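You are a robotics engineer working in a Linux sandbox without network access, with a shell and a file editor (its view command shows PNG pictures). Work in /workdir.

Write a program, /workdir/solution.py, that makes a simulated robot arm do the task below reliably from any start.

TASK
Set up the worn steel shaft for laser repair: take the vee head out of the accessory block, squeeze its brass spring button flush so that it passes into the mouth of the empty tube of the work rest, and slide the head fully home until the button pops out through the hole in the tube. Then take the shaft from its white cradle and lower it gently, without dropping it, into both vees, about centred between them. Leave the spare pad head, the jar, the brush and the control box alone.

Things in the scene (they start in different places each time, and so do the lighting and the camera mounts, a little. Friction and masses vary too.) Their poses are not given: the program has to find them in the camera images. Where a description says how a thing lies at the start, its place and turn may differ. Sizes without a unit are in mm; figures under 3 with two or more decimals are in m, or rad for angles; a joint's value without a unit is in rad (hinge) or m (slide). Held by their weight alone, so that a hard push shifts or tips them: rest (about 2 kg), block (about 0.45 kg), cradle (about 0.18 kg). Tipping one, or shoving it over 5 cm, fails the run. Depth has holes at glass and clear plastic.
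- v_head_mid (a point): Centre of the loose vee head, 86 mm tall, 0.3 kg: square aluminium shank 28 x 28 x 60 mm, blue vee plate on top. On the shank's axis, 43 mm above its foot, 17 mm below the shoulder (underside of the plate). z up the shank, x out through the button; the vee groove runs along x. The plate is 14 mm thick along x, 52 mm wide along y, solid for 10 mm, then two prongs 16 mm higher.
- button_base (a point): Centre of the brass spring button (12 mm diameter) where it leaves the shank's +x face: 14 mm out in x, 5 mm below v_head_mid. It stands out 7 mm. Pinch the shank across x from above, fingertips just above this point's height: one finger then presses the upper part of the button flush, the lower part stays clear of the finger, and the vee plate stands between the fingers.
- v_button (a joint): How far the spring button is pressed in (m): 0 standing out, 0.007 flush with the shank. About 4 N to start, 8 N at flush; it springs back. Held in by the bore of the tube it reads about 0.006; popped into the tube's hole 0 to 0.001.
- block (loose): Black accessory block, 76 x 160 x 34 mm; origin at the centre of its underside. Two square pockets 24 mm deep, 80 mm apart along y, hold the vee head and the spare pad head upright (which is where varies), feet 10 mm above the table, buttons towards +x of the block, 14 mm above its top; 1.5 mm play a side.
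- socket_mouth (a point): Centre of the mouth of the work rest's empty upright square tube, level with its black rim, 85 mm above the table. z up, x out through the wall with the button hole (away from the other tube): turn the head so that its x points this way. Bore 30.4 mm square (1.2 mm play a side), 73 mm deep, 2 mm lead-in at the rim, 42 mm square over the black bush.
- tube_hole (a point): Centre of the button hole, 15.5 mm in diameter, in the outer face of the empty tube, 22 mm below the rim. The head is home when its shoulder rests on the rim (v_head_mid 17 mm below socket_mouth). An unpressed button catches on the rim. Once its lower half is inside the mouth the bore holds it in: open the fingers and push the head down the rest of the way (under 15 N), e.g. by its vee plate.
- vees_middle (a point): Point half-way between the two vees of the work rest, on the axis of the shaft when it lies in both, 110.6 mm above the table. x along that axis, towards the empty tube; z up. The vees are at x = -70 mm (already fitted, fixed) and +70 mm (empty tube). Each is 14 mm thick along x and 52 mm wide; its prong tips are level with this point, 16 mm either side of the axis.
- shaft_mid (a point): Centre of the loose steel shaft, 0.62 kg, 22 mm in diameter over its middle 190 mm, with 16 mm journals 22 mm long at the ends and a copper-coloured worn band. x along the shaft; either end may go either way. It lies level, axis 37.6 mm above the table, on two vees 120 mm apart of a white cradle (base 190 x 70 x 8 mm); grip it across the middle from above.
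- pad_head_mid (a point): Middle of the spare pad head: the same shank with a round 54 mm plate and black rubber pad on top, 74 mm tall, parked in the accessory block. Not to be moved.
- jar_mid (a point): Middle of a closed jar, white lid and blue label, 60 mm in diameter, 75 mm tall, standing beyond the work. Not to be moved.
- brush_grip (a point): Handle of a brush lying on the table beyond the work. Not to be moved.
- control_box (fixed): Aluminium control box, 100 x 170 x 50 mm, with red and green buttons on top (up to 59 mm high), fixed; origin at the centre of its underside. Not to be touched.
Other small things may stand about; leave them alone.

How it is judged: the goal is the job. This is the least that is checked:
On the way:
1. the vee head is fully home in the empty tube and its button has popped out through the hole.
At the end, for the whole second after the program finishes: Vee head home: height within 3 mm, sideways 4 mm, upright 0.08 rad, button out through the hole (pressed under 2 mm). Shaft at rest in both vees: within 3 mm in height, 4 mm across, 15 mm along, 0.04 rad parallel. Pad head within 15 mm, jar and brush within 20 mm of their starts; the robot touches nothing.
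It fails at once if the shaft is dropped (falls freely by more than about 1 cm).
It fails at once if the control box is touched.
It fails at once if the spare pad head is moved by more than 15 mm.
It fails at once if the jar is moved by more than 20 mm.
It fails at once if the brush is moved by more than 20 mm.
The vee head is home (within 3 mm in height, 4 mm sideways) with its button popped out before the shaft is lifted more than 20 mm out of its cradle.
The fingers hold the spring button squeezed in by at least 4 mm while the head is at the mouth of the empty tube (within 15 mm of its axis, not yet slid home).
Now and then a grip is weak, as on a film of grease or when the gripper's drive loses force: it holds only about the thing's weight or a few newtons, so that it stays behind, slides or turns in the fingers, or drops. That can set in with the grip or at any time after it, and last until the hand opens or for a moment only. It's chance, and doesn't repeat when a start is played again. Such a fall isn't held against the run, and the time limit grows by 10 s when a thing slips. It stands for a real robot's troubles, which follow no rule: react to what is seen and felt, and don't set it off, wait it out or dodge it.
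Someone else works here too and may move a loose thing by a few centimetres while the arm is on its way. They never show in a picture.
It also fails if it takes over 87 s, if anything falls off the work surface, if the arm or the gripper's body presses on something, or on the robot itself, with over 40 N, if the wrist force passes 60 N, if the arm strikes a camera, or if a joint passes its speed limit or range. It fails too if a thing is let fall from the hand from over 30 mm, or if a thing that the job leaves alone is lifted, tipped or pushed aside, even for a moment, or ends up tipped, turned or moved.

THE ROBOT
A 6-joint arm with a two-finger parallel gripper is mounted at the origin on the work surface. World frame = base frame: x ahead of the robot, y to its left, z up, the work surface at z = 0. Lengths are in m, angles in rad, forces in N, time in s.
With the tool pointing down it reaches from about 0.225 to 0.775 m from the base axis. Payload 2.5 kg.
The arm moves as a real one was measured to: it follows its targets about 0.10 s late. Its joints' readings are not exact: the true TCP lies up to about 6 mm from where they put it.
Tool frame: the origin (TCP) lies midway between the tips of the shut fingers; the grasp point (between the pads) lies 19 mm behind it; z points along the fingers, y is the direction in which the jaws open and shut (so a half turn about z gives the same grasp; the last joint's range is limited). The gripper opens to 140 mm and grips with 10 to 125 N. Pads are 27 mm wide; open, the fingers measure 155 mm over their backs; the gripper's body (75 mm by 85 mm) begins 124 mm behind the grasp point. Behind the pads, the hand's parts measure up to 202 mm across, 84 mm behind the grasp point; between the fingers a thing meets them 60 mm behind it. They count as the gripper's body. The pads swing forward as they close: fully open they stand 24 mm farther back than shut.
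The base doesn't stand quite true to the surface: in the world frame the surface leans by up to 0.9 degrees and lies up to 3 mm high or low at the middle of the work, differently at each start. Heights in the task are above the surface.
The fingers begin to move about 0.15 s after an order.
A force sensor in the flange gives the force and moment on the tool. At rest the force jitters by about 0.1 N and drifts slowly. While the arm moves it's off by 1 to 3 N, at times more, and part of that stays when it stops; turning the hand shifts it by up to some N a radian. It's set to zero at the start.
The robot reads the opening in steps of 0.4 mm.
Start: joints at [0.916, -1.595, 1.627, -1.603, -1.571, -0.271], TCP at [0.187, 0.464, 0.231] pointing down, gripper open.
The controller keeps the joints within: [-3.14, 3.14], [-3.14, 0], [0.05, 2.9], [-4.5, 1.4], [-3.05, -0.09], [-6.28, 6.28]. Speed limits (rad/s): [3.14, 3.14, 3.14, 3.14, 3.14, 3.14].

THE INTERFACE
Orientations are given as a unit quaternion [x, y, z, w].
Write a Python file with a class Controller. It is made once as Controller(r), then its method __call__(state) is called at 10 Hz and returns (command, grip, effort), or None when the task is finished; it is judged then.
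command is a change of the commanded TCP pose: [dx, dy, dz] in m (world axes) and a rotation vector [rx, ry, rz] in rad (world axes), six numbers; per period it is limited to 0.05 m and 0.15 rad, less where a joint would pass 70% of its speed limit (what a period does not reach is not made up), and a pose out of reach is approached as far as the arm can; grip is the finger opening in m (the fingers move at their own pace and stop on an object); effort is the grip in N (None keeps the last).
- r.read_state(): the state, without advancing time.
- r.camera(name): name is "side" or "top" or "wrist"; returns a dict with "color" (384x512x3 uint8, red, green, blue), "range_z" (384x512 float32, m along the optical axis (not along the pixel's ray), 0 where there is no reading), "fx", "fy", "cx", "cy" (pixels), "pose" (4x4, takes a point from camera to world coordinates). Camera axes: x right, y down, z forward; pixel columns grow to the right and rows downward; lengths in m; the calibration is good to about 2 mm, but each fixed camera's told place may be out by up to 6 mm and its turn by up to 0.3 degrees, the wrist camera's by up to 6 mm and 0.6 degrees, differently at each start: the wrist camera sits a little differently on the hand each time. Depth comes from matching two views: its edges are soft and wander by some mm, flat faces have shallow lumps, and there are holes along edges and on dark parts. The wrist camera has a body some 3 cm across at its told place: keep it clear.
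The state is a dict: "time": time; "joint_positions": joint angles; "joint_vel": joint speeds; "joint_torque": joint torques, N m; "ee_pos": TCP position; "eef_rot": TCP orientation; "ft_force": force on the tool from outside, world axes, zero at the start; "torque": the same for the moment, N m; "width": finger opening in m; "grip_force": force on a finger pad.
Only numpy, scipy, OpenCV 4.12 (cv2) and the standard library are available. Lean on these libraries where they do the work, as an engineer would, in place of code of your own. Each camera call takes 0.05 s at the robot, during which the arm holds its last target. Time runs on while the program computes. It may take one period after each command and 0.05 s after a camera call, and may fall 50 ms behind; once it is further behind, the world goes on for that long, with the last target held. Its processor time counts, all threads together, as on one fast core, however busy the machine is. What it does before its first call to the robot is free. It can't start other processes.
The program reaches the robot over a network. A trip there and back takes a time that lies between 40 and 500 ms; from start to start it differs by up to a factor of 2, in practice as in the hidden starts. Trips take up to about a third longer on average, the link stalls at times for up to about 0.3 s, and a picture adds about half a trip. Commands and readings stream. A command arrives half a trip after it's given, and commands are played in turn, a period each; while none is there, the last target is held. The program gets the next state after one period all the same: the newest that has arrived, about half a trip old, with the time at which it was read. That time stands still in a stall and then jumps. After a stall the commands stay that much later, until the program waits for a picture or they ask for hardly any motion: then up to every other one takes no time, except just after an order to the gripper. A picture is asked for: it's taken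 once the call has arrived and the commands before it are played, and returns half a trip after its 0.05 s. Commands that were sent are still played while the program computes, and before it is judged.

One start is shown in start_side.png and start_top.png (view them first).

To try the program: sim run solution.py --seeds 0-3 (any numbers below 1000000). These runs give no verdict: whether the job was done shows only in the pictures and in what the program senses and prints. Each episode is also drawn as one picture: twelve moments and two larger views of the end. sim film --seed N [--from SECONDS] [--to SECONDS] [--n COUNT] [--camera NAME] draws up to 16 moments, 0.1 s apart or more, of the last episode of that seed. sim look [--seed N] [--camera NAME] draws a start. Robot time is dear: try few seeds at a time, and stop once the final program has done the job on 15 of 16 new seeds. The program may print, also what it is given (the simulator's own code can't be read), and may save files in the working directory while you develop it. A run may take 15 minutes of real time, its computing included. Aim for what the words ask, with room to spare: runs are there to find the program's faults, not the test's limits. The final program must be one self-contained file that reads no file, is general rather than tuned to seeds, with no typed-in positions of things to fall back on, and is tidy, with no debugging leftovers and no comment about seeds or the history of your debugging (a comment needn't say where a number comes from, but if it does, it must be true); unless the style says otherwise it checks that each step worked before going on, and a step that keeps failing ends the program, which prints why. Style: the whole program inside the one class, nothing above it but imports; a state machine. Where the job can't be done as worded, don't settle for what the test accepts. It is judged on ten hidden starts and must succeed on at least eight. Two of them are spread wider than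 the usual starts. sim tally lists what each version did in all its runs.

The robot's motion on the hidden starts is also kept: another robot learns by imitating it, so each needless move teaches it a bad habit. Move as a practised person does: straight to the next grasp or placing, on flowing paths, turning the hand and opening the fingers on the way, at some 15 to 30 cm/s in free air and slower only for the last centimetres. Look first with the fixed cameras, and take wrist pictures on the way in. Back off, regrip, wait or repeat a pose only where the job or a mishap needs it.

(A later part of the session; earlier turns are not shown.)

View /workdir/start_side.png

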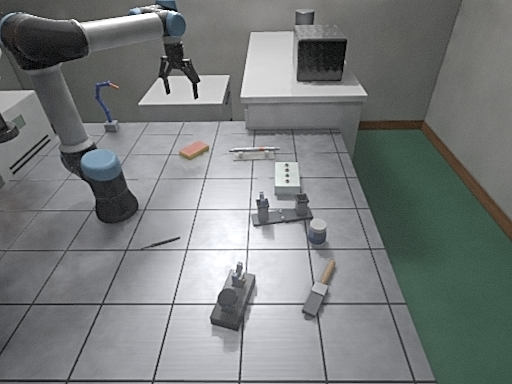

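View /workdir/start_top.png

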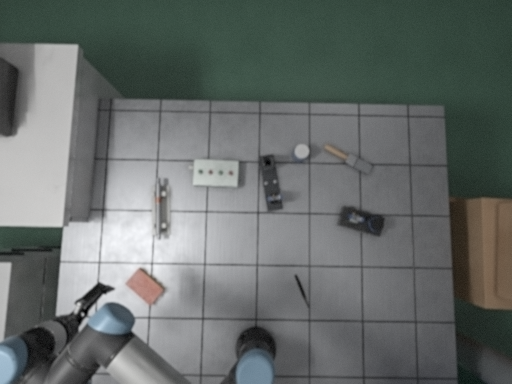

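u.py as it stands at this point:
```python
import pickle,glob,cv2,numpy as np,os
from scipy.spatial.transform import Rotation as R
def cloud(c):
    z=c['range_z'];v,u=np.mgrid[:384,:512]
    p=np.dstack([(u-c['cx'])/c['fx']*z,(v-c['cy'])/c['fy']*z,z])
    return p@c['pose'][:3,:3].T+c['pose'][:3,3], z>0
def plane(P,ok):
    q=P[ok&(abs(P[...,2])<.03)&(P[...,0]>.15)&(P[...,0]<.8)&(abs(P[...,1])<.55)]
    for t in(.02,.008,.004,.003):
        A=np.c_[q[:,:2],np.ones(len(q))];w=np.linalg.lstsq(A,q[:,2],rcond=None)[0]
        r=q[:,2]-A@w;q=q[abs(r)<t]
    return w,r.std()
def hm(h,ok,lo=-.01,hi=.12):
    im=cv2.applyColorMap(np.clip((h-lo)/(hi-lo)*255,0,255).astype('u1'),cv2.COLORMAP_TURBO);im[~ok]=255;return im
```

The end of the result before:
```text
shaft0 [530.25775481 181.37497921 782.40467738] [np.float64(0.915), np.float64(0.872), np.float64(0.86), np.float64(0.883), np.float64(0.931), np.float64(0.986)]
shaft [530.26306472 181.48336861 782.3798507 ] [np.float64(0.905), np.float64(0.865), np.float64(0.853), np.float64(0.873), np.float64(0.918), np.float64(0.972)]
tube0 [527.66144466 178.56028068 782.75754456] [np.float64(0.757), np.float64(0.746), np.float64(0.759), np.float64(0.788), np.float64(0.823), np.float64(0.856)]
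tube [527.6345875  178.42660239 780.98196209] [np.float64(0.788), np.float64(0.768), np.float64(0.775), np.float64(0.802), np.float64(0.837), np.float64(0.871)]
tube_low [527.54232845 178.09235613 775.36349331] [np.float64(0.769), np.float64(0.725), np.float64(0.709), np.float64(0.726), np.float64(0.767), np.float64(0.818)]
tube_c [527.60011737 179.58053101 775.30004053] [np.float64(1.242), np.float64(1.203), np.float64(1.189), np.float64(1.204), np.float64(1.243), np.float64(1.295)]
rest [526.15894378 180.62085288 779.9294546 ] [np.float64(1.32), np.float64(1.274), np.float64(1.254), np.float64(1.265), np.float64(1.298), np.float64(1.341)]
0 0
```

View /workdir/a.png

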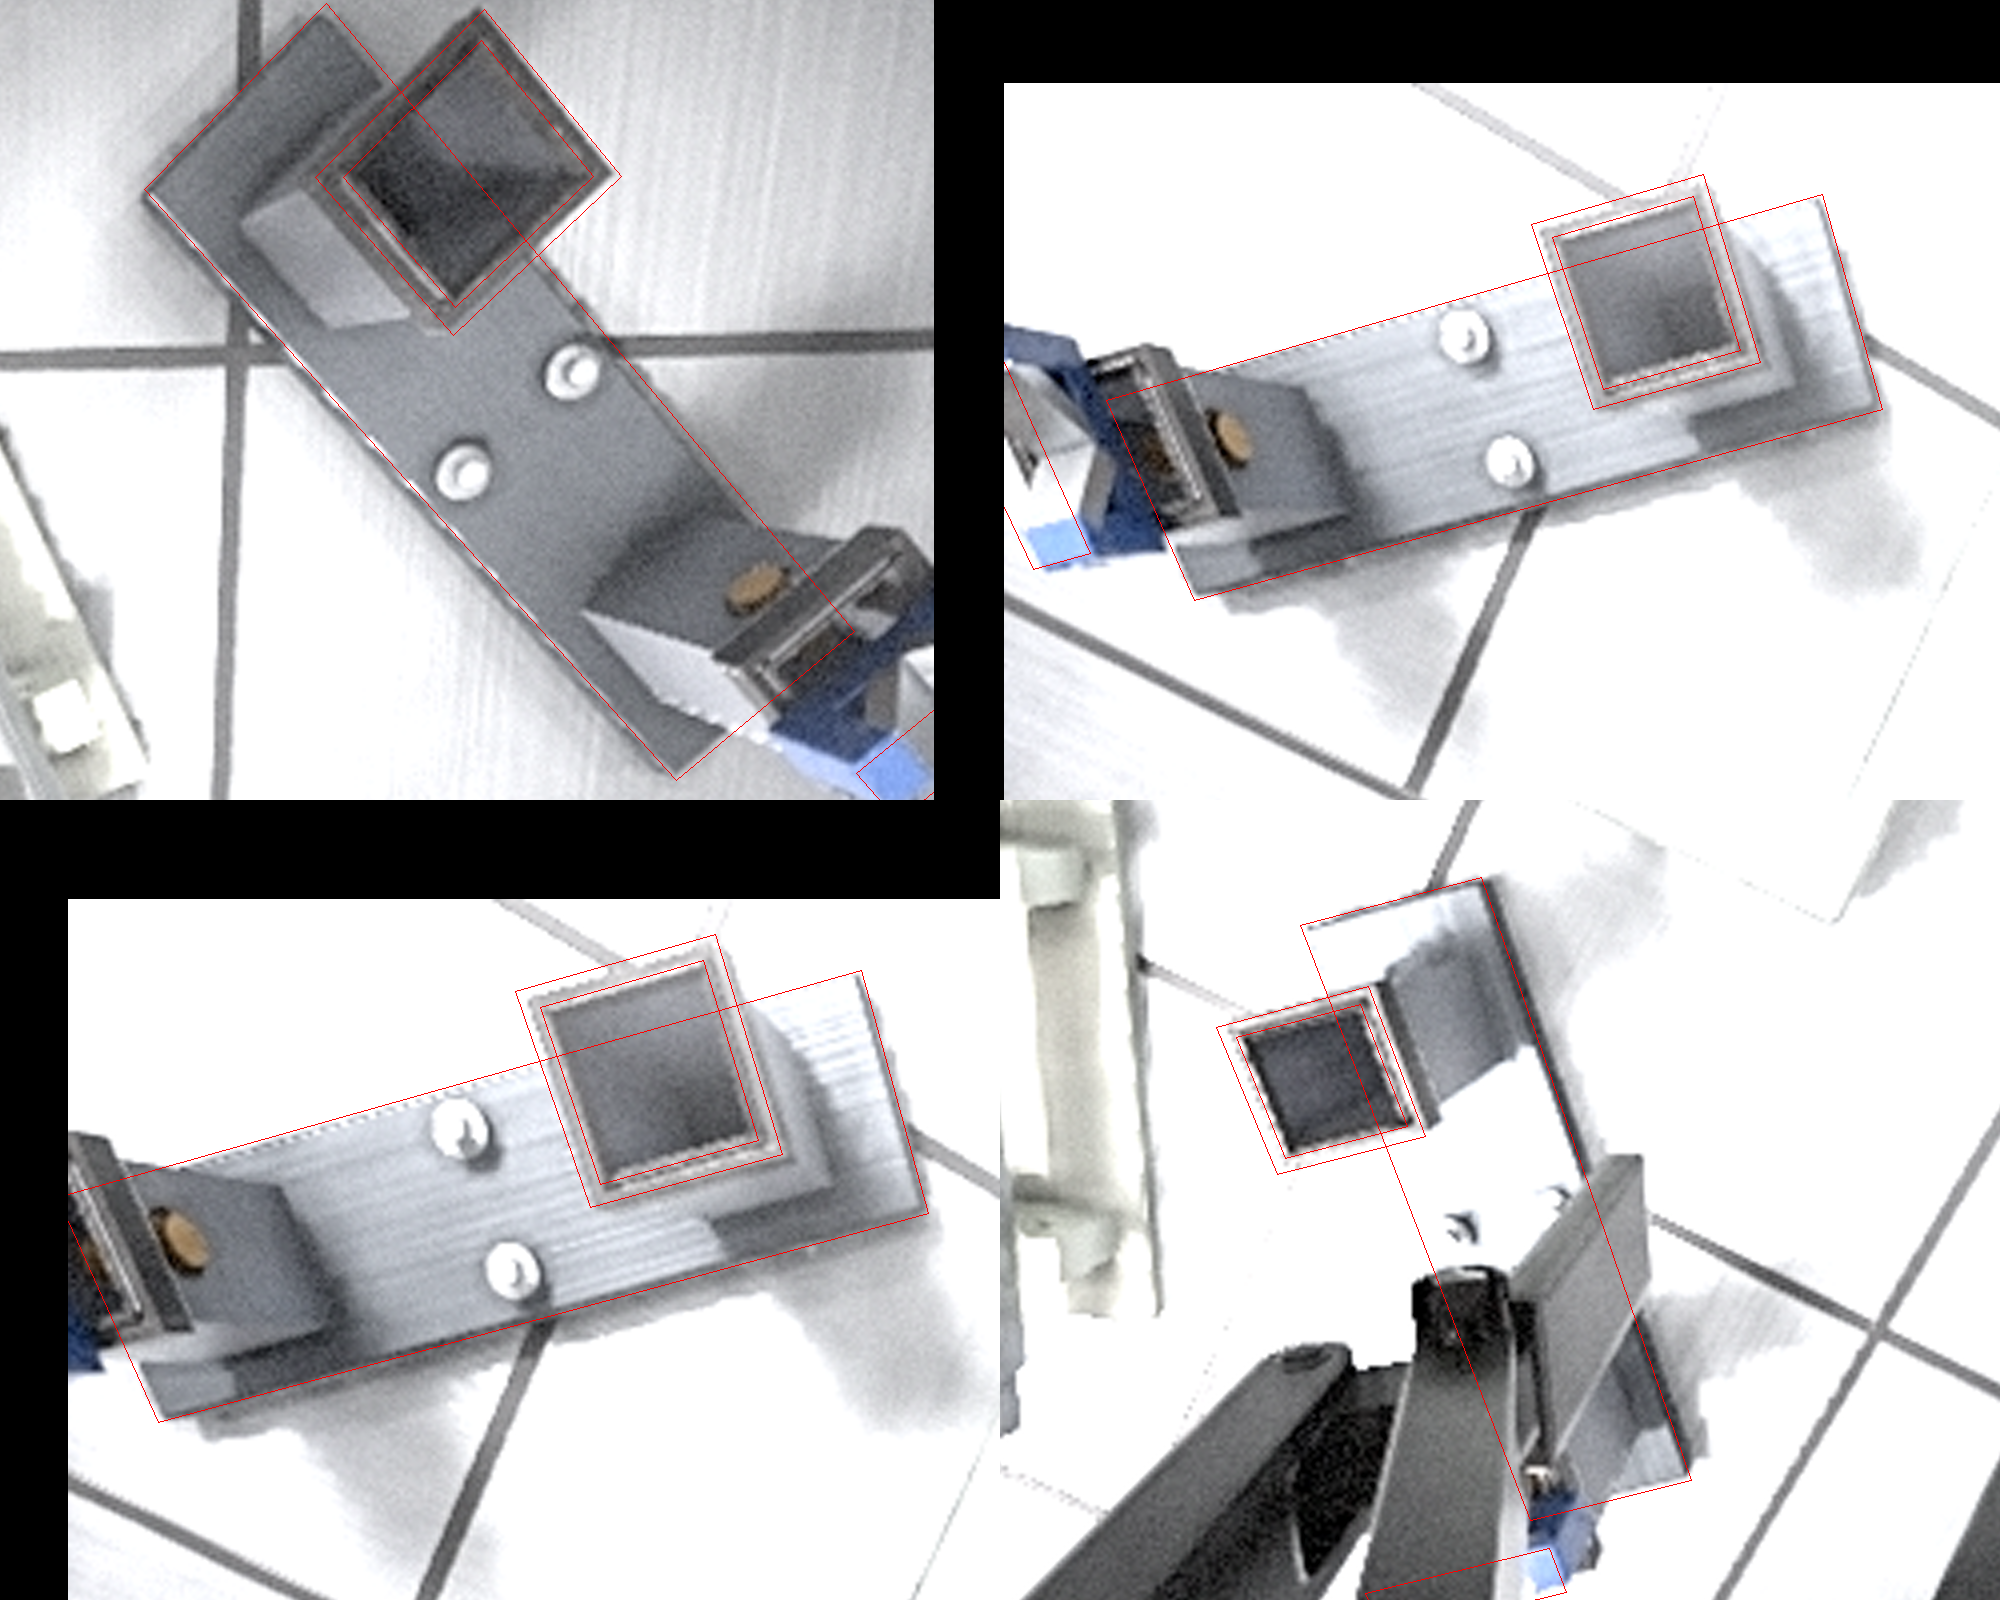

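```bash
cd /workdir; cat > solution.py <<'E'
import cv2
import numpy as np
from scipy.optimize import least_squares
from scipy.spatial.transform import Rotation


class Controller:
    """Fits the vee head into the work rest, then lays the shaft in both vees.

    A state machine: each state is a generator that yields one command a period
    and returns the name of the next state. Poses are 4x4 matrices. Shapes are
    signed distance functions in mm; all else is in m, rad, N and s.
    """

    PERIOD = 0.1
    MAX_VISITS = 5

    CRUISE = 0.28
    ACCELERATION = 0.7
    TURN_RADIUS = 0.22      # path length that one radian of turn counts for
    TRAVEL_HEIGHT = 0.165   # of the fingertips, above the table

    RIM = 0.085             # heights above the table
    HEAD_IN_BLOCK = 0.010
    SHAFT_IN_CRADLE = 0.0376
    SHAFT_IN_VEES = 0.1106
    SHOULDER = 0.060        # heights above the head's foot
    PINCH = 0.041
    SHAFT_DEPTH = 0.019     # of the shaft's axis behind the fingertips
    SHANK_WIDTH = 0.028
    SHAFT_WIDTH = 0.022
    HEAD_EFFORT = 30.0
    SHAFT_EFFORT = 70.0

    # Flat faces of the fully open hand, measured in the tool frame (mm):
    # normal, offset, and the corners of a box around the face.
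    HAND_FACES = (
        ((1, 0, 0), 11.55, (0, -100, -133), (24, 100, -100)),
        ((0, 1, 0), -70.1, (-7, -82, -83), (8, -58, -42)),
        ((0, 1, 0), 70.1, (-7, 58, -83), (8, 82, -42)),
        ((0, -0.7648, 0.6442), -126.5, (-7, 38, -148), (8, 78, -107)),
        ((0, 0.8899, 0.4562), -125.7, (-7, -92, -148), (8, -62, -109)),
    )

    CELL = 0.004            # height map
    MAP_CORNER = np.array([-0.1, -0.9])
    MAP_SIZE = (290, 450)

    def __init__(self, r):
        cv2.setNumThreads(1)
        self.robot = r
        self.templates = {
            "block": self.template(self.block_shape, (-48, 48), (-50, 130)),
            "rest": self.template(self.rest_shape, (-190, 50), (-40, 40)),
            "shaft": self.template(self.cradled_shaft_shape, (-130, 130), (-32, 32)),
        }
        self.now = None
        self.target = None      # the commanded tool pose
        self.opening = 0.14
        self.effort = self.HEAD_EFFORT
        self.visits = {}
        self.trouble = ""
        self.steps = self.survey()

    def __call__(self, state):
        self.now = state
        if self.target is None:
            self.target = self.tool()
        while self.steps is not None:
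            try:
                return next(self.steps), self.opening, self.effort
            except StopIteration as end:
                self.enter(end.value)
        return None

    def enter(self, name):
        self.visits[name] = self.visits.get(name, 0) + 1
        if name == "done":
            print("Done: the head is home and the shaft lies in both vees.")
            self.steps = None
        elif name == "failed" or self.visits[name] > self.MAX_VISITS:
            print(f"Giving up: {self.trouble}.")
            self.steps = None
        else:
            self.steps = getattr(self, name)()

    def setback(self, why, next_state):
        self.trouble = why
        print(f"{self.now['time']:.1f} s: {why}")
        return next_state

    # ------------------------------------------------------------------ states

    def survey(self):
        """Calibrate the wrist camera and find the three work places from above."""
        yield from ()
        self.calibrate(self.robot.camera("wrist"))
        view = self.look("top")
        self.table = view["table"]
        self.block, self.rest, self.shaft = (
            self.search(view, name) for name in ("block", "rest", "shaft"))
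        if self.block is None or self.rest is None or self.shaft is None:
            return self.setback("the block, the rest or the shaft is not to be seen", "survey")
        self.shaft = self.shaft @ self.pose(z=self.SHAFT_IN_CRADLE)
        return "approach_head"

    def approach_head(self):
        self.opening = 0.06
        yield from self.travel(self.hand_over(self.block @ self.pose(z=0.125, yaw=np.pi / 2)))
        view = self.look("wrist")
        block = self.locate(view, "block", self.block_shape, self.block)
        if block is None:
            return self.setback("the vee head is not in the block", "failed")
        moved = self.distance(block, self.block)
        self.block = block
        if moved > 0.018:
            return self.setback("the block has been moved", "approach_head")
        head = self.fit(view["points"], self.head_shape, block @ self.pose(z=self.HEAD_IN_BLOCK), "xy")
        self.head = self.face_button(view, head)
        return "grasp_head"

    def grasp_head(self):
        grasp = self.hand_over(self.head @ self.pose(x=0.001, z=self.PINCH, yaw=np.pi / 2))
        if not (yield from self.descend(grasp, 0.045)):
            return self.setback("the fingers met something above the head", "approach_head")
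        if not (yield from self.close(self.SHANK_WIDTH, self.HEAD_EFFORT)):
            return self.setback("the pinch on the shank is not right", "failed")
        self.held = np.linalg.inv(grasp) @ self.head
        self.held[1, 3] = 0
        return "carry_head"

    def carry_head(self):
        hover = self.rest @ self.pose(z=self.RIM + 0.03) @ np.linalg.inv(self.held)
        yield from self.travel(hover, lift=0.03, height=0.175)
        view = self.look("wrist")
        rest = self.locate(view, "rest", self.rest_shape, self.rest)
        if rest is None:
            return self.setback("the rest is not to be seen", "failed")
        moved = self.distance(rest, self.rest)
        self.rest = rest
        if moved > 0.018:
            return self.setback("the rest has been moved", "carry_head")
        head = self.fit(view["near"], self.head_shape, view["tool"] @ self.held, "yz")
        self.held = np.linalg.inv(view["tool"]) @ head
        return "insert_head"

    def insert_head(self):
        def foot_at(z):
            return self.rest @ self.pose(z=self.RIM + z) @ np.linalg.inv(self.held)

        depth = self.held[2, 3] - 0.0012
        legs = [(foot_at(0.012), 0.15), (foot_at(0.001), 0.06), (foot_at(-0.004), 0.012),
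                (foot_at(0.003 - depth), 0.05), (foot_at(-depth), 0.015)]
        if not (yield from self.move(legs, turn=(0, 1), limit=15)):
            return self.setback("the head jams", "failed")
        yield from self.settle()
        return "push_home"

    def push_home(self):
        self.opening = 0.04
        yield from self.until(lambda: self.now["width"] > 0.031)
        yield from self.move([(self.target @ self.pose(z=-0.024), 0.12)])
        view = self.look("wrist")
        start = self.rest @ self.pose(z=self.RIM - self.PINCH)
        head = self.fit(view["all"], self.head_shape, start, "xyz")
        self.opening = 0.019
        yield from self.until(lambda: self.now["width"] < 0.03)
        home = self.hand_over(self.rest @ self.pose(z=self.RIM, yaw=np.pi / 2))
        base = self.force()
        yield from self.move([(home @ self.pose(z=-0.002), 0.035)], limit=25)
        yield from self.creep(0.004, base, 12)
        view = self.look("wrist")
        head = self.fit(view["all"], self.head_shape, self.rest @ self.pose(z=self.RIM - self.SHOULDER), "xyz")
        return "approach_shaft"

    def approach_shaft(self):
        self.opening = 0.05
        yield from self.travel(self.hand_over(self.shaft @ self.pose(z=0.045)), lift=0.03, height=0.15)
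        view = self.look("wrist")
        floor = self.shaft @ self.pose(z=-self.SHAFT_IN_CRADLE)
        floor = self.locate(view, "shaft", self.cradled_shaft_shape, floor)
        if floor is None:
            return self.setback("the shaft is not to be seen", "failed")
        shaft = floor @ self.pose(z=self.SHAFT_IN_CRADLE)
        moved = self.distance(shaft, self.shaft)
        self.shaft = shaft
        return "grasp_shaft"

    def grasp_shaft(self):
        grasp = self.hand_over(self.shaft @ self.pose(z=-self.SHAFT_DEPTH))
        if not (yield from self.descend(grasp, 0.03)):
            return self.setback("the fingers met something above the shaft", "approach_shaft")
        if not (yield from self.close(self.SHAFT_WIDTH, self.SHAFT_EFFORT)):
            return self.setback("the grip on the shaft is not right", "failed")
        self.held = np.linalg.inv(grasp) @ self.shaft
        return "carry_shaft"

    def carry_shaft(self):
        hover = self.hand_over(self.rest @ self.pose(x=-0.07, z=self.SHAFT_IN_VEES + 0.01))
        yield from self.travel(hover, lift=0.025, height=0.135)
        view = self.look("wrist")
        rest = self.locate(view, "rest", self.fitted_rest_shape, self.rest)
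        if rest is not None:
            self.rest = rest
        shaft = self.fit(view["near"], self.shaft_shape, view["tool"] @ self.held, "zp")
        self.held = np.linalg.inv(view["tool"]) @ shaft
        return "lay_shaft"

    def lay_shaft(self):
        seat = self.hand_over(self.rest @ self.pose(x=-0.07, z=self.SHAFT_IN_VEES + self.held[2, 3]))
        base = self.force()
        yield from self.move([(seat @ self.pose(z=-0.015), 0.1), (seat @ self.pose(z=-0.002), 0.04)],
                             turn=(0, 1), limit=12)
        yield from self.creep(0.005, base, 4)
        self.opening = 0.05
        yield from self.until(lambda: self.now["width"] > 0.03)
        yield from self.move([(self.target @ self.pose(z=-0.06), 0.2)])
        view = self.look("wrist")
        self.fit(view["all"], self.shaft_shape, self.rest @ self.pose(x=-0.07, z=self.SHAFT_IN_VEES), "xyzpw")
        return "done"

    # ------------------------------------------------------------------ motion

    def tool(self):
        pose = np.eye(4)
        pose[:3, :3] = Rotation.from_quat(self.now["eef_rot"]).as_matrix()
        pose[:3, 3] = self.now["ee_pos"]
        return pose

    def force(self):
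        return np.array(self.now["ft_force"])

    def hand_over(self, frame):
        """Tool pose pointing down the frame's z, its x along the frame's, by the shorter turn."""
        side = 1 if frame[:3, 0] @ self.target[:3, 0] > 0 else -1
        return frame @ np.diag([side, -side, -1, 1])

    def step_to(self, pose):
        turn = Rotation.from_matrix(pose[:3, :3] @ self.target[:3, :3].T).as_rotvec()
        command = np.r_[pose[:3, 3] - self.target[:3, 3], turn]
        self.target = pose
        return command

    def until(self, condition, timeout=1.5):
        for _ in range(round(timeout / self.PERIOD)):
            if condition():
                return True
            yield np.zeros(6)
        return condition()

    def settle(self):
        yield from self.until(lambda: self.distance(self.tool(), self.target) < 0.002, 0.8)

    def plan(self, legs, turn):
        """One pose a period along the legs, (pose, speed) each, with rounded corners.

        The hand turns to the last pose between the two corners numbered in turn.
        """
        corners = np.array([self.target[:3, 3]] + [pose[:3, 3] for pose, _ in legs])
        lengths = np.linalg.norm(np.diff(corners, axis=0), axis=1) + 1e-6
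        marks = np.r_[0, np.cumsum(lengths)]
        along = np.linspace(0, marks[-1], 600)
        path = np.column_stack([np.interp(along, marks, c) for c in corners.T])
        for i in range(1, len(legs)):
            before = min(lengths[i - 1] / (1 if i == 1 else 2), 0.07)
            after = min(lengths[i] / (1 if i == len(legs) - 1 else 2), 0.07)
            inside = (along > marks[i] - before) & (along < marks[i] + after)
            u = (along[inside, None] - marks[i] + before) / (before + after)
            path[inside] = (corners[i]
                            + (1 - u) ** 2 * (corners[i - 1] - corners[i]) * before / lengths[i - 1]
                            + u ** 2 * (corners[i + 1] - corners[i]) * after / lengths[i])
        rotation = Rotation.from_matrix(legs[-1][0][:3, :3] @ self.target[:3, :3].T).as_rotvec()
        u = np.interp(along, marks[list(turn)], (0, 1))
        turned = (u * u * (3 - 2 * u))[:, None] * rotation
        ds = np.linalg.norm(np.diff(np.c_[path, turned * self.TURN_RADIUS], axis=0), axis=1) + 1e-9
        s = np.r_[0, np.cumsum(ds)]
        caps = np.array([speed for _, speed in legs])[np.searchsorted(marks[1:-1], along)] ** 2
        caps[[0, -1]] = 0
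        ramp = 2 * self.ACCELERATION * s
        rising = np.minimum.accumulate(caps - ramp) + ramp
        falling = np.minimum.accumulate((caps + ramp)[::-1])[::-1] - ramp
        speed = np.sqrt(np.maximum(np.minimum(rising, falling), 1e-12))
        time = np.r_[0, np.cumsum(2 * ds / (speed[1:] + speed[:-1]))]
        ticks = np.linspace(0, time[-1], int(time[-1] / self.PERIOD) + 2)[1:]
        samples = np.column_stack([np.interp(ticks, time, c) for c in np.c_[path, turned].T])
        poses = np.tile(np.eye(4), (len(ticks), 1, 1))
        poses[:, :3, :3] = Rotation.from_rotvec(samples[:, 3:]).as_matrix() @ self.target[:3, :3]
        poses[:, :3, 3] = samples[:, :3]
        return poses

    def move(self, legs, turn=(0, -1), limit=np.inf):
        """Follow the legs; give way and return False if pushed up by more than limit."""
        base = self.force()
        for pose in self.plan(legs, turn):
            if self.force()[2] - base[2] > limit:
                yield self.step_to(self.tool())
                return False
            yield self.step_to(pose)
        return True

    def travel(self, goal, lift=0.0, height=TRAVEL_HEIGHT):
        """Rise straight by lift, cross at a safe height and come down on the goal."""
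        def raised(pose, least):
            above = (np.linalg.inv(self.table) @ pose)[2, 3]
            return self.pose(z=max(least, height - above)) @ pose

        if np.linalg.norm((goal - self.target)[:2, 3]) < 0.06 and not lift:
            return (yield from self.move([(goal, self.CRUISE)]))
        legs = [(self.target @ self.pose(z=-lift), 0.1)] if lift else []
        first = len(legs)
        top = raised(legs[0][0] if lift else self.target, 0)
        if self.distance(top, legs[0][0] if lift else self.target) > 0.002:
            legs.append((top, self.CRUISE))
        legs += [(raised(goal, 0.005), self.CRUISE), (goal, self.CRUISE)]
        return (yield from self.move(legs, turn=(first, -2)))

    def descend(self, grasp, straight):
        """Line up, then come down the last stretch along the fingers."""
        legs = [(grasp @ self.pose(z=-straight - 0.01), 0.15), (grasp @ self.pose(z=-straight), 0.15),
                (grasp @ self.pose(z=-0.01), 0.12), (grasp, 0.05)]
        return (yield from self.move(legs, turn=(0, 2), limit=12))

    def creep(self, reach, base, touch):
        """Feel forward, never far ahead of the hand, until the force exceeds base by touch."""
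        end = self.target @ self.pose(z=reach)
        for _ in range(40):
            if self.force()[2] - base[2] > touch:
                return True
            lead = (np.linalg.inv(self.tool()) @ self.target)[2, 3]
            left = (np.linalg.inv(self.target) @ end)[2, 3]
            if left < 1e-5 and lead < 1e-4:
                break
            yield self.step_to(self.target @ self.pose(z=np.clip(min(0.0012 - lead, left), 0, 0.0004)))
        return False

    def close(self, width, effort):
        self.opening, self.effort = 0.0, effort
        yield from self.until(lambda: self.now["grip_force"] > 0.7 * effort and self.now["width"] < width + 0.002)
        return abs(self.now["width"] - width) < 0.002

    # -------------------------------------------------------------- perception

    @staticmethod
    def cloud(picture):
        """Points in the camera frame, and a mask of those that aren't smeared over an edge."""
        z = picture["range_z"]
        rows, columns = np.indices(z.shape, np.float32)
        points = np.dstack([(columns - picture["cx"]) / picture["fx"] * z,
                            (rows - picture["cy"]) / picture["fy"] * z, z])
        filled = np.where(z > 0, z, cv2.medianBlur(z, 3))
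        slope = np.hypot(*np.gradient(filled)) * picture["fx"]
        return points, (z > 0) & (slope < 9 * z)

    def calibrate(self, picture):
        """Find how the wrist camera really sits, from its view of the open hand."""
        self.told_mount = np.linalg.inv(self.tool()) @ picture["pose"]
        points, good = self.cloud(picture)
        good &= cv2.erode((cv2.medianBlur(picture["range_z"], 3) < 0.24).astype(np.uint8), np.ones((7, 7))) > 0
        points = points[good][::2]
        mount = self.told_mount.copy()
        side = self.apply(mount, points)
        side = side[(side[:, 2] > -0.13) & (side[:, 2] < -0.105), 0]
        counts, bins = np.histogram(side, np.arange(0, 0.024, 0.001))
        mount[0, 3] += self.HAND_FACES[0][1] / 1000 - bins[counts.argmax()] - 0.0005
        for gate in (9, 7, 4, 2, 1.2, 1.2):
            seen = self.apply(mount, points) * 1000
            rows, misses = [], []
            for normal, offset, low, high in self.HAND_FACES:
                face = seen[((seen > low) & (seen < high)).all(axis=1)]
                face = face[abs(face @ normal - offset) < (min(gate, 2) if normal[0] else gate)]
                weight = (len(face) + 100) ** -0.5
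                rows.append(weight * np.c_[np.tile(normal, (len(face), 1)), np.cross(face, normal)])
                misses.append(weight * (offset - face @ normal))
            free = 3 if gate > 2 else 6
            step = np.zeros(6)
            step[:free] = np.linalg.lstsq(np.vstack(rows)[:, :free], np.concatenate(misses), rcond=None)[0]
            mount = self.pose(*step[:3] / 1000, *step[3:]) @ mount
        self.mount = mount

    def look(self, camera):
        """Take a picture: its points in the world, the table's frame and a height map."""
        picture = self.robot.camera(camera)
        points, good = self.cloud(picture)
        points, view = points[good], {"colours": picture["color"][good]}
        if camera == "wrist":
            view["tool"] = picture["pose"] @ np.linalg.inv(self.told_mount)
            local = self.apply(self.mount, points)
            points = self.apply(view["tool"], local)
        else:
            points = self.apply(picture["pose"], points)
        flat = points[::13]
        flat = flat[(abs(flat[:, 2]) < 0.025) & (flat[:, 0] > 0.1) & (flat[:, 0] < 0.85) & (abs(flat[:, 1]) < 0.6)]
        for gate in (0.008, 0.004, 0.003, 0.002):
            terms = np.c_[flat[:, :2], np.ones(len(flat))]
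            plane = np.linalg.lstsq(terms, flat[:, 2], rcond=None)[0]
            flat = flat[abs(flat[:, 2] - terms @ plane) < gate]
        view["table"] = self.pose(z=plane[2], roll=plane[1], pitch=-plane[0])
        level = self.apply(np.linalg.inv(view["table"]), points)
        scene = (level[:, 2] > -0.02) & (level[:, 2] < 0.14)
        raised = level[:, 2] > 0.003
        if camera == "wrist":
            hand = (local[:, 2] < 0.002) & (abs(local[:, 0]) < 0.03) & (abs(local[:, 1]) < 0.11)
            between = abs(local[:, 1]) < self.now["width"] / 2 - 0.001
            near = between & (local[:, 2] > -0.06) & (local[:, 2] < 0.06) & (abs(local[:, 0]) < 0.13)
            view["near"] = points[near]
            view["all"] = points[raised & (~hand | near)]
            scene &= ~hand
            if self.opening == 0:
                scene &= ~(near & (level[:, 2] > self.SHAFT_IN_VEES + 0.003))
        view["points"], view["colours"] = points[scene & raised], view["colours"][scene & raised]
        cells = np.rint((level[scene, :2] - self.MAP_CORNER) / self.CELL).astype(int)
        inside = ((cells > 0) & (cells < np.subtract(self.MAP_SIZE, 1))).all(axis=1)
        view["heights"] = np.full(self.MAP_SIZE, -1.0)
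        np.maximum.at(view["heights"], tuple(cells[inside].T), level[scene, 2][inside])
        return view

    def template(self, shape, x_range, y_range):
        """Spots of a shape seen from above, at each turn, with their heights and weights."""
        grid = np.mgrid[x_range[0]:x_range[1] + 1:2, y_range[0]:y_range[1] + 1:2, 0:114:2].astype(float)
        solid = shape(grid.reshape(3, -1).T).reshape(grid.shape[1:]) <= 0
        heights = (grid[2] * solid).max(axis=2).astype(np.float32)
        even = cv2.morphologyEx(heights, cv2.MORPH_GRADIENT, np.ones((3, 3))) < 7
        spots, heights = np.c_[grid[0, even, 0], grid[1, even, 0]] / 1000, heights[even] / 1000
        layers = np.digitize(heights, (0.004, 0.025, 0.06, 0.09))
        chosen = np.concatenate([
            np.random.default_rng(0).choice(np.flatnonzero(layers == layer), 36)
            for layer in np.unique(layers)])
        yaws = np.radians(np.arange(0, 360, 4))
        turned = np.exp(1j * yaws)[:, None] * (spots[chosen] @ (1, 1j)) / self.CELL
        offsets = np.rint(turned.real).astype(int) * self.MAP_SIZE[1] + np.rint(turned.imag).astype(int)
        return {"yaws": yaws, "offsets": offsets, "heights": heights[chosen], "layers": layers[chosen]}

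    def search(self, view, name, near=None):
        """The pose on the table at which a template best matches the height map, or None."""
        template, heights = self.templates[name], view["heights"].astype(np.float32)
        tallest = template["heights"].max()
        tops = ((heights > tallest - 0.03) & (heights < tallest + 0.012)).astype(np.uint8)
        cells = np.argwhere(cv2.dilate(tops, np.ones((5, 5))) > 0)
        places = cells * self.CELL + self.MAP_CORNER
        yaws, offsets = template["yaws"], template["offsets"]
        if near is None:
            keep = (np.hypot(*places.T) > 0.2) & (np.hypot(*places.T) < 0.82) & (places[:, 0] > 0.1)
        else:
            keep = np.linalg.norm(places - near[:2, 3], axis=1) < 0.08
            alike = np.cos(yaws - np.arctan2(near[1, 0], near[0, 0])) > np.cos(0.6)
            yaws, offsets = yaws[alike], offsets[alike]
        places, cells = places[keep], cells[keep] @ (self.MAP_SIZE[1], 1)
        if not len(cells):
            return None
        for stride, count in ((6, 100), (1, 1)):
            seen = heights.take(cells[:, None, None] + offsets[:, ::stride], mode="clip")
            agree = np.clip(1.5 - abs(seen - template["heights"][::stride].astype(np.float32)) / 0.008, 0, 1)
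            scores = np.where(seen < -0.5, 0.5, agree).mean(axis=2)
            best = np.argsort(-scores.max(axis=1))[:count]
            places, cells, scores = places[best], cells[best], scores[best]
        self.score = scores.max()
        if scores.max() < 0.65:
            return None
        return view["table"] @ self.pose(*places[0], yaw=yaws[scores.argmax()])

    def fit(self, points, shape, pose, free):
        """Refine a pose to the points along its own axes: x, y, z, roll (r), pitch (p), yaw (w)."""
        axes = ["xyzrpw".index(letter) for letter in free]
        units = np.array([0.001] * 3 + [0.02] * 3)

        def shifted(values):
            change = np.zeros(6)
            change[axes] = values
            return self.pose(*change * units)

        def misses(values, local):
            change = shifted(values)
            return shape((local - change[:3, 3] * 1000) @ change[:3, :3])

        points = points[np.linalg.norm(points - pose[:3, 3], axis=1) < 0.22]
        for gate, scale, count in ((8, 2.0, 500), (3, 0.7, 1500)):
            local = self.apply(np.linalg.inv(pose), points) * 1000
            close = abs(shape(local)) < gate
            points, local = points[close], local[close]
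            if len(local) < 50:
                break
            result = least_squares(misses, np.zeros(len(axes)), args=(local[::len(local) // count + 1],),
                                   loss="cauchy", f_scale=scale, ftol=1e-4, xtol=1e-2, max_nfev=15)
            pose = pose @ shifted(result.x)
        return pose

    def locate(self, view, name, shape, near):
        pose = self.search(view, name, near)
        return None if pose is None else self.fit(view["points"], shape, pose, "xyw")

    def face_button(self, view, head):
        """The head's pose, turned if need be so that its x points through the brass button."""
        local = self.apply(np.linalg.inv(head), view["points"]) * 1000
        red, _, blue = view["colours"].T.astype(float)
        votes = []
        for side in (1, -1):
            there = self.box(local, (19 * side, 0, 39), (8, 12, 14)) < 0
            votes.append(there.sum() + 4 * (there & (red > 1.3 * blue + 5)).sum())
        self.votes = votes
        return head if votes[0] > votes[1] else head @ self.pose(yaw=np.pi)

    # ---------------------------------------------------------------- geometry

    @staticmethod
    def pose(x=0.0, y=0.0, z=0.0, roll=0.0, pitch=0.0, yaw=0.0):
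        pose = np.eye(4)
        pose[:3, :3] = cv2.Rodrigues(np.array([roll, pitch, yaw], float))[0]
        pose[:3, 3] = x, y, z
        return pose

    @staticmethod
    def apply(pose, points):
        return points @ pose[:3, :3].T + pose[:3, 3]

    @staticmethod
    def distance(a, b):
        return np.linalg.norm(a[:3, 3] - b[:3, 3])

    @staticmethod
    def box(p, centre, size):
        x, y, z = (abs(p[:, i] - centre[i]) - size[i] / 2 for i in range(3))
        outside = np.sqrt(np.maximum(x, 0) ** 2 + np.maximum(y, 0) ** 2 + np.maximum(z, 0) ** 2)
        return outside + np.minimum(np.maximum(np.maximum(x, y), z), 0)

    def plate_shape(self, p):
        """Vee plate; origin in the middle of its underside."""
        return np.maximum(self.box(p, (0, 0, 13), (14, 52, 26)), (p[:, 2] - 10 - abs(p[:, 1])) / np.sqrt(2))

    def head_shape(self, p):
        """Vee head without its button; origin in the middle of its foot."""
        return np.minimum(self.box(p, (0, 0, 30), (28, 28, 60)), self.plate_shape(p - (0, 0, 60)))

    def block_shape(self, p):
        """Block with both heads; origin on the table under the vee head, y towards the pad head."""
        pad = np.maximum(np.hypot(p[:, 0], p[:, 1] - 80) - 26, abs(p[:, 2] - 77) - 7)
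        return np.minimum.reduce([self.box(p, (0, 40, 17), (76, 160, 34)), self.head_shape(p - (0, 0, 10)),
                                  self.box(p, (0, 80, 40), (28, 28, 60)), pad])

    def tube_shape(self, p):
        outside = np.minimum(self.box(p, (0, 0, 45), (37, 37, 70)), self.box(p, (0, 0, 81), (42, 42, 8)))
        return np.maximum(outside, 15.2 - np.maximum(abs(p[:, 0]), abs(p[:, 1])))

    def rest_shape(self, p):
        """Work rest; origin on the table under the empty tube, x away from the other tube."""
        return np.minimum.reduce([self.box(p, (-70, 0, 6), (220, 60, 12)), self.tube_shape(p),
                                  self.tube_shape(p + (140, 0, 0)), self.head_shape(p + (140, 0, -25))])

    def fitted_rest_shape(self, p):
        return np.minimum(self.rest_shape(p), self.head_shape(p - (0, 0, 25)))

    def shaft_shape(self, p):
        """Shaft; origin at its centre."""
        radius, along = np.hypot(p[:, 1], p[:, 2]), abs(p[:, 0])
        return np.minimum(np.maximum(radius - 11, along - 95), np.maximum(radius - 8, along - 117))

    def cradled_shaft_shape(self, p):
        """Shaft on its cradle; origin on the table under its centre."""
        folded = np.c_[abs(p[:, 0]), p[:, 1:]]
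        return np.minimum.reduce([self.shaft_shape(p - (0, 0, 37.6)), self.box(p, (0, 0, 4), (190, 70, 8)),
                                  self.box(folded, (60, 0, 19), (14, 52, 38))])
E
cat > t1.py <<'E'
from u import *
import time
from solution import Controller
np.set_printoptions(suppress=True,precision=1,linewidth=170)
class Rb:
    def camera(s,n): return s.o[n]
r=Rb();t=time.time();c=Controller(r);print(time.time()-t)
for f in sorted(glob.glob('d/s?_*.pk')):
    r.o=pickle.load(open(f,'rb'));c.now=r.o['st'];t=time.time();c.calibrate(r.o['wrist']);t1=time.time()
    E=c.mount@np.linalg.inv(c.told_mount);print(f,E[:3,3]*1e3,R.from_matrix(E[:3,:3]).as_rotvec()*1e3,round(t1-t,3))
    for cam in('top','side'):
      t=time.time();v=c.look(cam);s=' %s %.3f '%(cam,time.time()-t)
      for n in c.templates:
        t=time.time();p=c.search(v,n);s+=' | %s %.2f %s %.3f'%(n,c.score,None if p is None else np.r_[p[:2,3]*1e3,np.degrees(np.arctan2(p[1,0],p[0,0]))],time.time()-t)
      print(s)
E
OMP_NUM_THREADS=1 python3 t1.py
```

```text
0.22442412376403809
d/s0_885.pk [ 4.  -2.   1.8] [-6.9  1.1  4.1] 0.038
 top 0.049  | block 0.79 [ 468. -212. -140.] 0.093 | rest 0.54 None 0.040 | shaft 0.86 [ 392.  328. -172.] 0.284
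 side 0.048  | block 0.77 [ 460. -212. -140.] 0.065 | rest 0.66 [564. -40.  12.] 0.040 | shaft 0.63 None 0.150
d/s1_1038.pk [ 1.1 -0.2  2.6] [-6.7  5.5  0.9] 0.035
 top 0.047  | block 0.72 [ 527.9 -288.    -8. ] 0.058 | rest 0.58 None 0.038 | shaft 0.83 [404. 316. 180.] 0.180
 side 0.049  | block 0.78 [ 531.9 -284.    -4. ] 0.069 | rest 0.67 [659.9  88.   28. ] 0.049 | shaft 0.64 None 0.175
d/s2_1040.pk [ 0.5 -0.7 -4.5] [0.7 6.4 6.4] 0.032
 top 0.052  | block 0.81 [ 504. -288.  152.] 0.061 | rest 0.57 None 0.044 | shaft 0.82 [460. 348.  -4.] 0.157
 side 0.043  | block 0.77 [ 504. -292.  152.] 0.059 | rest 0.66 [608. -12.   8.] 0.041 | shaft 0.61 None 0.157
d/s3_1043.pk [ 6.  -1.6 -1. ] [ 3.4  5.1 -3.3] 0.033
 top 0.046  | block 0.73 [ 512. -292.  164.] 0.055 | rest 0.54 None 0.043 | shaft 0.88 [412. 220. 148.] 0.234
 side 0.050  | block 0.78 [ 516. -284.  160.] 0.064 | rest 0.60 None 0.044 | shaft 0.64 None 0.175
d/s4_1044.pk [3.3 4.  0.9] [-7.4  1.9  4. ] 0.029
 top 0.050  | block 0.74 [ 499.9 -412.    12. ] 0.050 | rest 0.55 None 0.029 | shaft 0.84 [456. 304.  24.] 0.166
 side 0.042  | block 0.85 [ 507.9 -428.    16. ] 0.056 | rest 0.64 None 0.039 | shaft 0.65 None 0.168
d/s5_1547.pk [-3.7 -2.5 -2.6] [ 4.3 -0.7 -3.3] 0.031
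 top 0.042  | block 0.75 [368. 208.  -4.] 0.050 | rest 0.58 None 0.032 | shaft 0.85 [ 516. -292.   20.] 0.162
 side 0.039  | block 0.62 None 0.056 | rest 0.62 None 0.040 | shaft 0.80 [ 512. -292. -156.] 0.151
d/s6_1553.pk [2.  0.8 1.4] [1.5 8.7 7.1] 0.033
 top 0.041  | block 0.78 [ 472. -184. -144.] 0.048 | rest 0.53 None 0.034 | shaft 0.83 [452.  407.9  -0. ] 0.167
 side 0.046  | block 0.78 [ 468. -184. -144.] 0.053 | rest 0.62 None 0.037 | shaft 0.62 None 0.212
d/s7_1550.pk [ 1.9 -2.3  4.3] [-2.5  7.5  3.6] 0.027
 top 0.041  | block 0.78 [ 392.  276. -172.] 0.043 | rest 0.54 None 0.028 | shaft 0.86 [ 432. -336.   20.] 0.166
 side 0.041  | block 0.58 None 0.051 | rest 0.62 None 0.036 | shaft 0.79 [ 428. -328. -160.] 0.158
```

```bash
cd /workdir; python3 - <<'E'
s=open('solution.py').read()
s=s.replace('''"heights": heights[chosen], "layers": layers[chosen]}''','''"heights": heights[chosen],
                "top": heights[np.hypot(*spots.T) < 0.025].max()}''')
s=s.replace('''        tallest = template["heights"].max()
        tops = ((heights > tallest - 0.03) & (heights < tallest + 0.012)).astype(np.uint8)
        cells = np.argwhere(cv2.dilate(tops, np.ones((5, 5))) > 0)
''','''        tops = ((heights > 0.75 * template["top"]) & (heights < template["top"] + 0.035)).astype(np.uint8)
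        cells = np.argwhere(cv2.morphologyEx(tops, cv2.MORPH_CLOSE, np.ones((9, 9))) > 0)
''').replace('cv2.morphologyEx(tops, cv2.MORPH_CLOSE, np.ones((9, 9)))','cv2.dilate(tops, np.ones((7, 7)))')
s=s.replace('''        for stride, count in ((6, 100), (1, 1)):
            seen = heights.take(cells[:, None, None] + offsets[:, ::stride], mode="clip")
            agree = np.clip(1.5 - abs(seen - template["heights"][::stride].astype(np.float32)) / 0.008, 0, 1)
            scores = np.where(seen < -0.5, 0.5, agree).mean(axis=2)
''','''        for yaw_stride, spot_stride, count in ((3, 6, 150), (1, 1, 1)):
            expected = template["heights"][::spot_stride]
            seen = heights.take(cells[:, None, None] + offsets[::yaw_stride, ::spot_stride], mode="clip")
            agree = np.clip(1.5 - abs(seen - expected) / (0.005 + 0.15 * expected), 0, 1)
            scores = np.where(seen < -0.5, 0.5, agree).mean(axis=2)
''')
s=s.replace('''heights[even] / 1000
''','''heights[even] / 1000
''').replace('cv2.MORPH_GRADIENT, np.ones((3, 3))) < 7','cv2.MORPH_GRADIENT, np.ones((3, 3))) < 7\n        even &= (heights > 0) | (cv2.dilate(heights, np.ones((7, 7))) == 0)')
s=s.replace('(-48, 48), (-50, 130)','(-54, 54), (-56, 136)').replace('(-190, 50), (-40, 40)','(-194, 54), (-44, 44)').replace('(-130, 130), (-32, 32)','(-134, 134), (-48, 48)')
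open('solution.py','w').write(s)
s=open('t1.py').read()
s=s.replace("s+=' | %s","sc=c.score;p=p if p is None else c.fit(v['points'],{'block':c.block_shape,'rest':c.rest_shape,'shaft':c.cradled_shaft_shape}[n],p,'xyw');s+=' | %s")
s=s.replace("      print(s)","""      print(s)
      if cam=='top':
        s='    decoy'
        for n in c.templates:
          p=c.search(v,n)
          if p is None: continue
          H=v['heights'].copy();ij=np.indices(H.shape).transpose(1,2,0)*c.CELL+c.MAP_CORNER;H[(np.linalg.norm(ij-p[:2,3],axis=2)<.07)]=0
          c.search(dict(v,heights=H),n);s+=' %.2f'%c.score
        print(s)""")
open('t1.py','w').write(s)
E
OMP_NUM_THREADS=1 python3 t1.py
```

```text
0.23187947273254395
d/s0_885.pk [ 4.  -2.   1.8] [-6.9  1.1  4.1] 0.036
 top 0.048  | block 0.90 [ 469.7 -209.9 -139.6] 0.066 | rest 0.75 [570.2 -45.9   7.1] 0.070 | shaft 0.86 [ 395.4  328.4 -174.4] 0.089
    decoy 0.55 0.52 0.64
 side 0.046  | block 0.80 [ 464.  -210.1 -139.6] 0.065 | rest 0.70 [563.  -49.3   6.7] 0.092 | shaft 0.66 [ 386.7  323.8 -172.9] 0.083
d/s1_1038.pk [ 1.1 -0.2  2.6] [-6.7  5.5  0.9] 0.032
 top 0.046  | block 0.83 [ 529.5 -290.    -5.4] 0.060 | rest 0.78 [656.2  91.2  30.3] 0.061 | shaft 0.84 [415.8 315.1   1.5] 0.070
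    decoy 0.52 0.53 0.63
 side 0.044  | block 0.89 [ 530.8 -284.    -4.9] 0.066 | rest 0.71 [660.2  93.1  29. ] 0.084 | shaft 0.63 None 0.067
d/s2_1040.pk [ 0.5 -0.7 -4.5] [0.7 6.4 6.4] 0.038
 top 0.050  | block 0.88 [ 503.1 -290.   153. ] 0.065 | rest 0.74 [604.1 -17.3  10.1] 0.089 | shaft 0.81 [449.6 348.5 176. ] 0.071
    decoy 0.55 0.54 0.60
 side 0.047  | block 0.78 [ 503.7 -288.3  153.4] 0.067 | rest 0.71 [605.5 -14.    9.3] 0.090 | shaft 0.62 None 0.059
d/s3_1043.pk [ 6.  -1.6 -1. ] [ 3.4  5.1 -3.3] 0.036
 top 0.048  | block 0.84 [ 513.8 -284.8  166.4] 0.061 | rest 0.79 [ 648.8 -103.6   10. ] 0.065 | shaft 0.88 [414.3 219.  148.9] 0.076
    decoy 0.53 0.54 0.61
 side 0.041  | block 0.80 [ 513.  -277.2  165.8] 0.060 | rest 0.72 [646.7 -99.1   7.3] 0.087 | shaft 0.66 [411.5 221.1 146.9] 0.082
d/s4_1044.pk [3.3 4.  0.9] [-7.4  1.9  4. ] 0.029
 top 0.043  | block 0.79 [ 501.2 -413.8   15.2] 0.065 | rest 0.76 [525.  188.9  44.3] 0.070 | shaft 0.83 [451.8 302.1  23.9] 0.070
    decoy 0.57 0.53 0.61
 side 0.052  | block 0.91 [ 505.9 -425.7   13.4] 0.077 | rest 0.69 [532.  177.6  44.4] 0.085 | shaft 0.63 None 0.068
d/s5_1547.pk [-3.7 -2.5 -2.6] [ 4.3 -0.7 -3.3] 0.037
 top 0.050  | block 0.89 [369.2 206.5  -2.3] 0.073 | rest 0.77 [627.1 163.6  17.7] 0.084 | shaft 0.84 [ 515.2 -289.5   21.3] 0.080
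    decoy 0.56 0.53 0.62
 side 0.047  | block 0.67 [365.  203.1  -0.3] 0.074 | rest 0.69 [626.1 165.   18.3] 0.081 | shaft 0.79 [ 513.6 -288.2 -158. ] 0.085
d/s6_1553.pk [2.  0.8 1.4] [1.5 8.7 7.1] 0.032
 top 0.045  | block 0.90 [ 470.8 -185.6 -143.4] 0.073 | rest 0.78 [697.9 -35.6  14.3] 0.079 | shaft 0.83 [ 450.5  408.7 -177.9] 0.069
    decoy 0.54 0.56 0.64
 side 0.052  | block 0.80 [ 468.2 -179.5 -145.2] 0.071 | rest 0.74 [692.7 -32.3  15. ] 0.090 | shaft 0.61 None 0.070
d/s7_1550.pk [ 1.9 -2.3  4.3] [-2.5  7.5  3.6] 0.032
 top 0.049  | block 0.88 [ 391.3  277.7 -169.2] 0.065 | rest 0.78 [570.5  85.4  20.1] 0.077 | shaft 0.85 [ 430.2 -335.5   19.4] 0.077
    decoy 0.56 0.53 0.62
 side 0.052  | block 0.62 None 0.045 | rest 0.71 [576.4  93.   20.9] 0.088 | shaft 0.81 [ 431.4 -327.4 -160.7] 0.084
```

```bash
cd /workdir; sed -i 's/scores.max() < 0.65/scores.max() < 0.62/' solution.py; cat > devtail.py <<'E'


import pickle, os, time as _t
np.set_printoptions(suppress=True,precision=1,linewidth=200)
Base=Controller
class _R:
    def __init__(s,r,o): s.r=r;s.o=o
    def camera(s,n):
        c=s.r.camera(n);s.o.pics.append((s.o.name,n,c,s.o.now));return c
    def read_state(s): return s.r.read_state()
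class Controller(Base):
    def __init__(s,r):
        s.pics=[];s.log=[];s.name='survey';s.tag='d/r%d.pk'%(_t.time()*1000%1e8);print(s.tag);super().__init__(_R(r,s))
    def dump(s): pickle.dump((s.log,s.pics),open(s.tag,'wb'))
    def __call__(s,st):
        try: o=super().__call__(st)
        except Exception:
            s.dump();raise
        s.log.append((s.name,st,s.target.copy(),s.opening))
        if o is None: s.dump()
        elif len(s.log)%20==0: pickle.dump((s.log,[]),open(s.tag,'wb'))
        return o
    def enter(s,n):
        s.name=n;print('%.1f'%s.now['time'],'->',n,'w %.1f gf %.0f'%(s.now['width']*1e3,s.now['grip_force']));super().enter(n)
    def fit(s,P,shape,pose,free,*a,**k):
        o=super().fit(P,shape,pose,free,*a,**k);p=o[0] if isinstance(o,tuple) else o;d=np.linalg.inv(pose)@p
        print('    fit',getattr(shape,'__name__','?'),free,d[:3,3]*1e3,np.degrees(Rotation.from_matrix(d[:3,:3]).as_rotvec()),o[1:] if isinstance(o,tuple) else '');return o
    def search(s,v,n,near=None):
        p=super().search(v,n,near)
        if near is not None: print('    search',n,round(float(getattr(s,'score',0)),2),None if p is None else (np.linalg.inv(near)@p)[:3,3]*1e3)
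        return p
    def face_button(s,v,h):
        o=super().face_button(v,h);print('    button',getattr(s,'votes',''),None if o is None else round(np.degrees(np.arctan2(o[1,0],o[0,0]))));return o
    def creep(s,*a):
        o=yield from super().creep(*a);print('    creep',o,'tip over rest floor',(np.linalg.inv(s.rest)@s.tool())[:3,3]*1e3);return o
E
cat > go.sh <<'E'
cat solution.py devtail.py > dev.py; sim run dev.py --seeds $1
E
cat > lg.py <<'E'
from u import *
import sys
np.set_printoptions(suppress=True,precision=1,linewidth=200)
log,pics=pickle.load(open(sys.argv[1],'rb'));a,b=map(float,sys.argv[2:4])
for n,st,T,g in log:
    if a<=st['time']<=b: Rm=T[:3,:3];print('%5.2f %-14s'%(st['time'],n),T[:3,3]*1e3,'%6.1f'%(st['ee_pos'][2]*1e3),'F',st['ft_force']@Rm*[1,1,-1],'M',st['torque']@Rm*10,'g %.0f w %.1f gf %.0f'%(g*1e3,st['width']*1e3,st['grip_force']))
E
sh go.sh 0-1
```

```text
seed 0: ran (18.32 s, 0.08 s of it while the program computed)
  peaks (forces smoothed over 0.04 s; joint_speed as a share of its limit): {'wrist_N': 13.86, 'joint_speed': 0.41}
  printed:
    d/r17000183.pk
    0.0 -> approach_head w 139.9 gf 0
        search block 0.94 [ 3.2 -2.4 -1.7]
        fit block_shape xyw [-2.3 -0.2 -0. ] [ 0.  -0.   1.8] 
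        fit head_shape xy [ 0.2 -0.1  0. ] [ 0. -0. -0.] 
        button [np.int64(0), np.int64(309)] 42
    3.6 -> grasp_head w 60.1 gf 0
    5.2 -> carry_head w 26.5 gf 31
        search rest 0.89 [-7.1 12.5 -1.8]
        fit rest_shape xyw [ 0.2 -1.1  0. ] [ 0.   0.  -0.6] 
        fit head_shape yz [-0.   0.2 -0.7] [0. 0. 0.] 
    7.0 -> insert_head w 26.5 gf 30
    9.0 -> push_home w 26.5 gf 30
        fit head_shape xyz [-2.7  4.8 -6. ] [ 0. -0.  0.] 
        creep True tip over rest floor [ 0.2 -0.1 83.8]
        fit head_shape xyz [-0.7  0.2 -0.8] [ 0. -0.  0.] 
    12.3 -> approach_shaft w 18.9 gf 6
        search shaft 0.91 [ 4.  -0.6 -2.6]
        fit cradled_shaft_shape xyw [-3.2  3.2 -0. ] [-0.  -0.  -0.5] 
    15.4 -> grasp_shaft w 49.9 gf 0
    16.9 s: the grip on the shaft is not right
    16.9 -> failed w 18.5 gf 69
    Giving up: the grip on the shaft is not right.
seed 1: stopped at 11.28 s: the force at the wrist passed 60 N (11.28 s, 0.07 s of it while the program computed)
  peaks (forces smoothed over 0.04 s; joint_speed as a share of its limit): {'wrist_N': 61.4, 'joint_speed': 0.34}
  printed:
    d/r17000266.pk
    0.0 -> approach_head w 139.9 gf 0
        search block 0.96 [ 1.7 -8.8 -4.4]
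        fit block_shape xyw [-2.2 -1.4  0. ] [ 0.   0.  -0.5] 
        fit head_shape xy [0.6 0.1 0. ] [0. 0. 0.] 
        button [np.int64(252), np.int64(0)] 15
    4.4 -> grasp_head w 60.1 gf 0
    6.0 -> carry_head w 26.5 gf 31
        search rest 0.87 [ -2.6 -14.3  -7.2]
        fit rest_shape xyw [-1.9  1.4 -0. ] [-0.   0.   0.8] 
        fit head_shape yz [-0.   0.7 -5.3] [-0.  0. -0.] 
    9.2 -> insert_head w 26.1 gf 32
seed 0 drawn, picture: /workdir/pics/film_11_0.png
seed 1 drawn, picture: /workdir/pics/film_11_1.png
2 run
```

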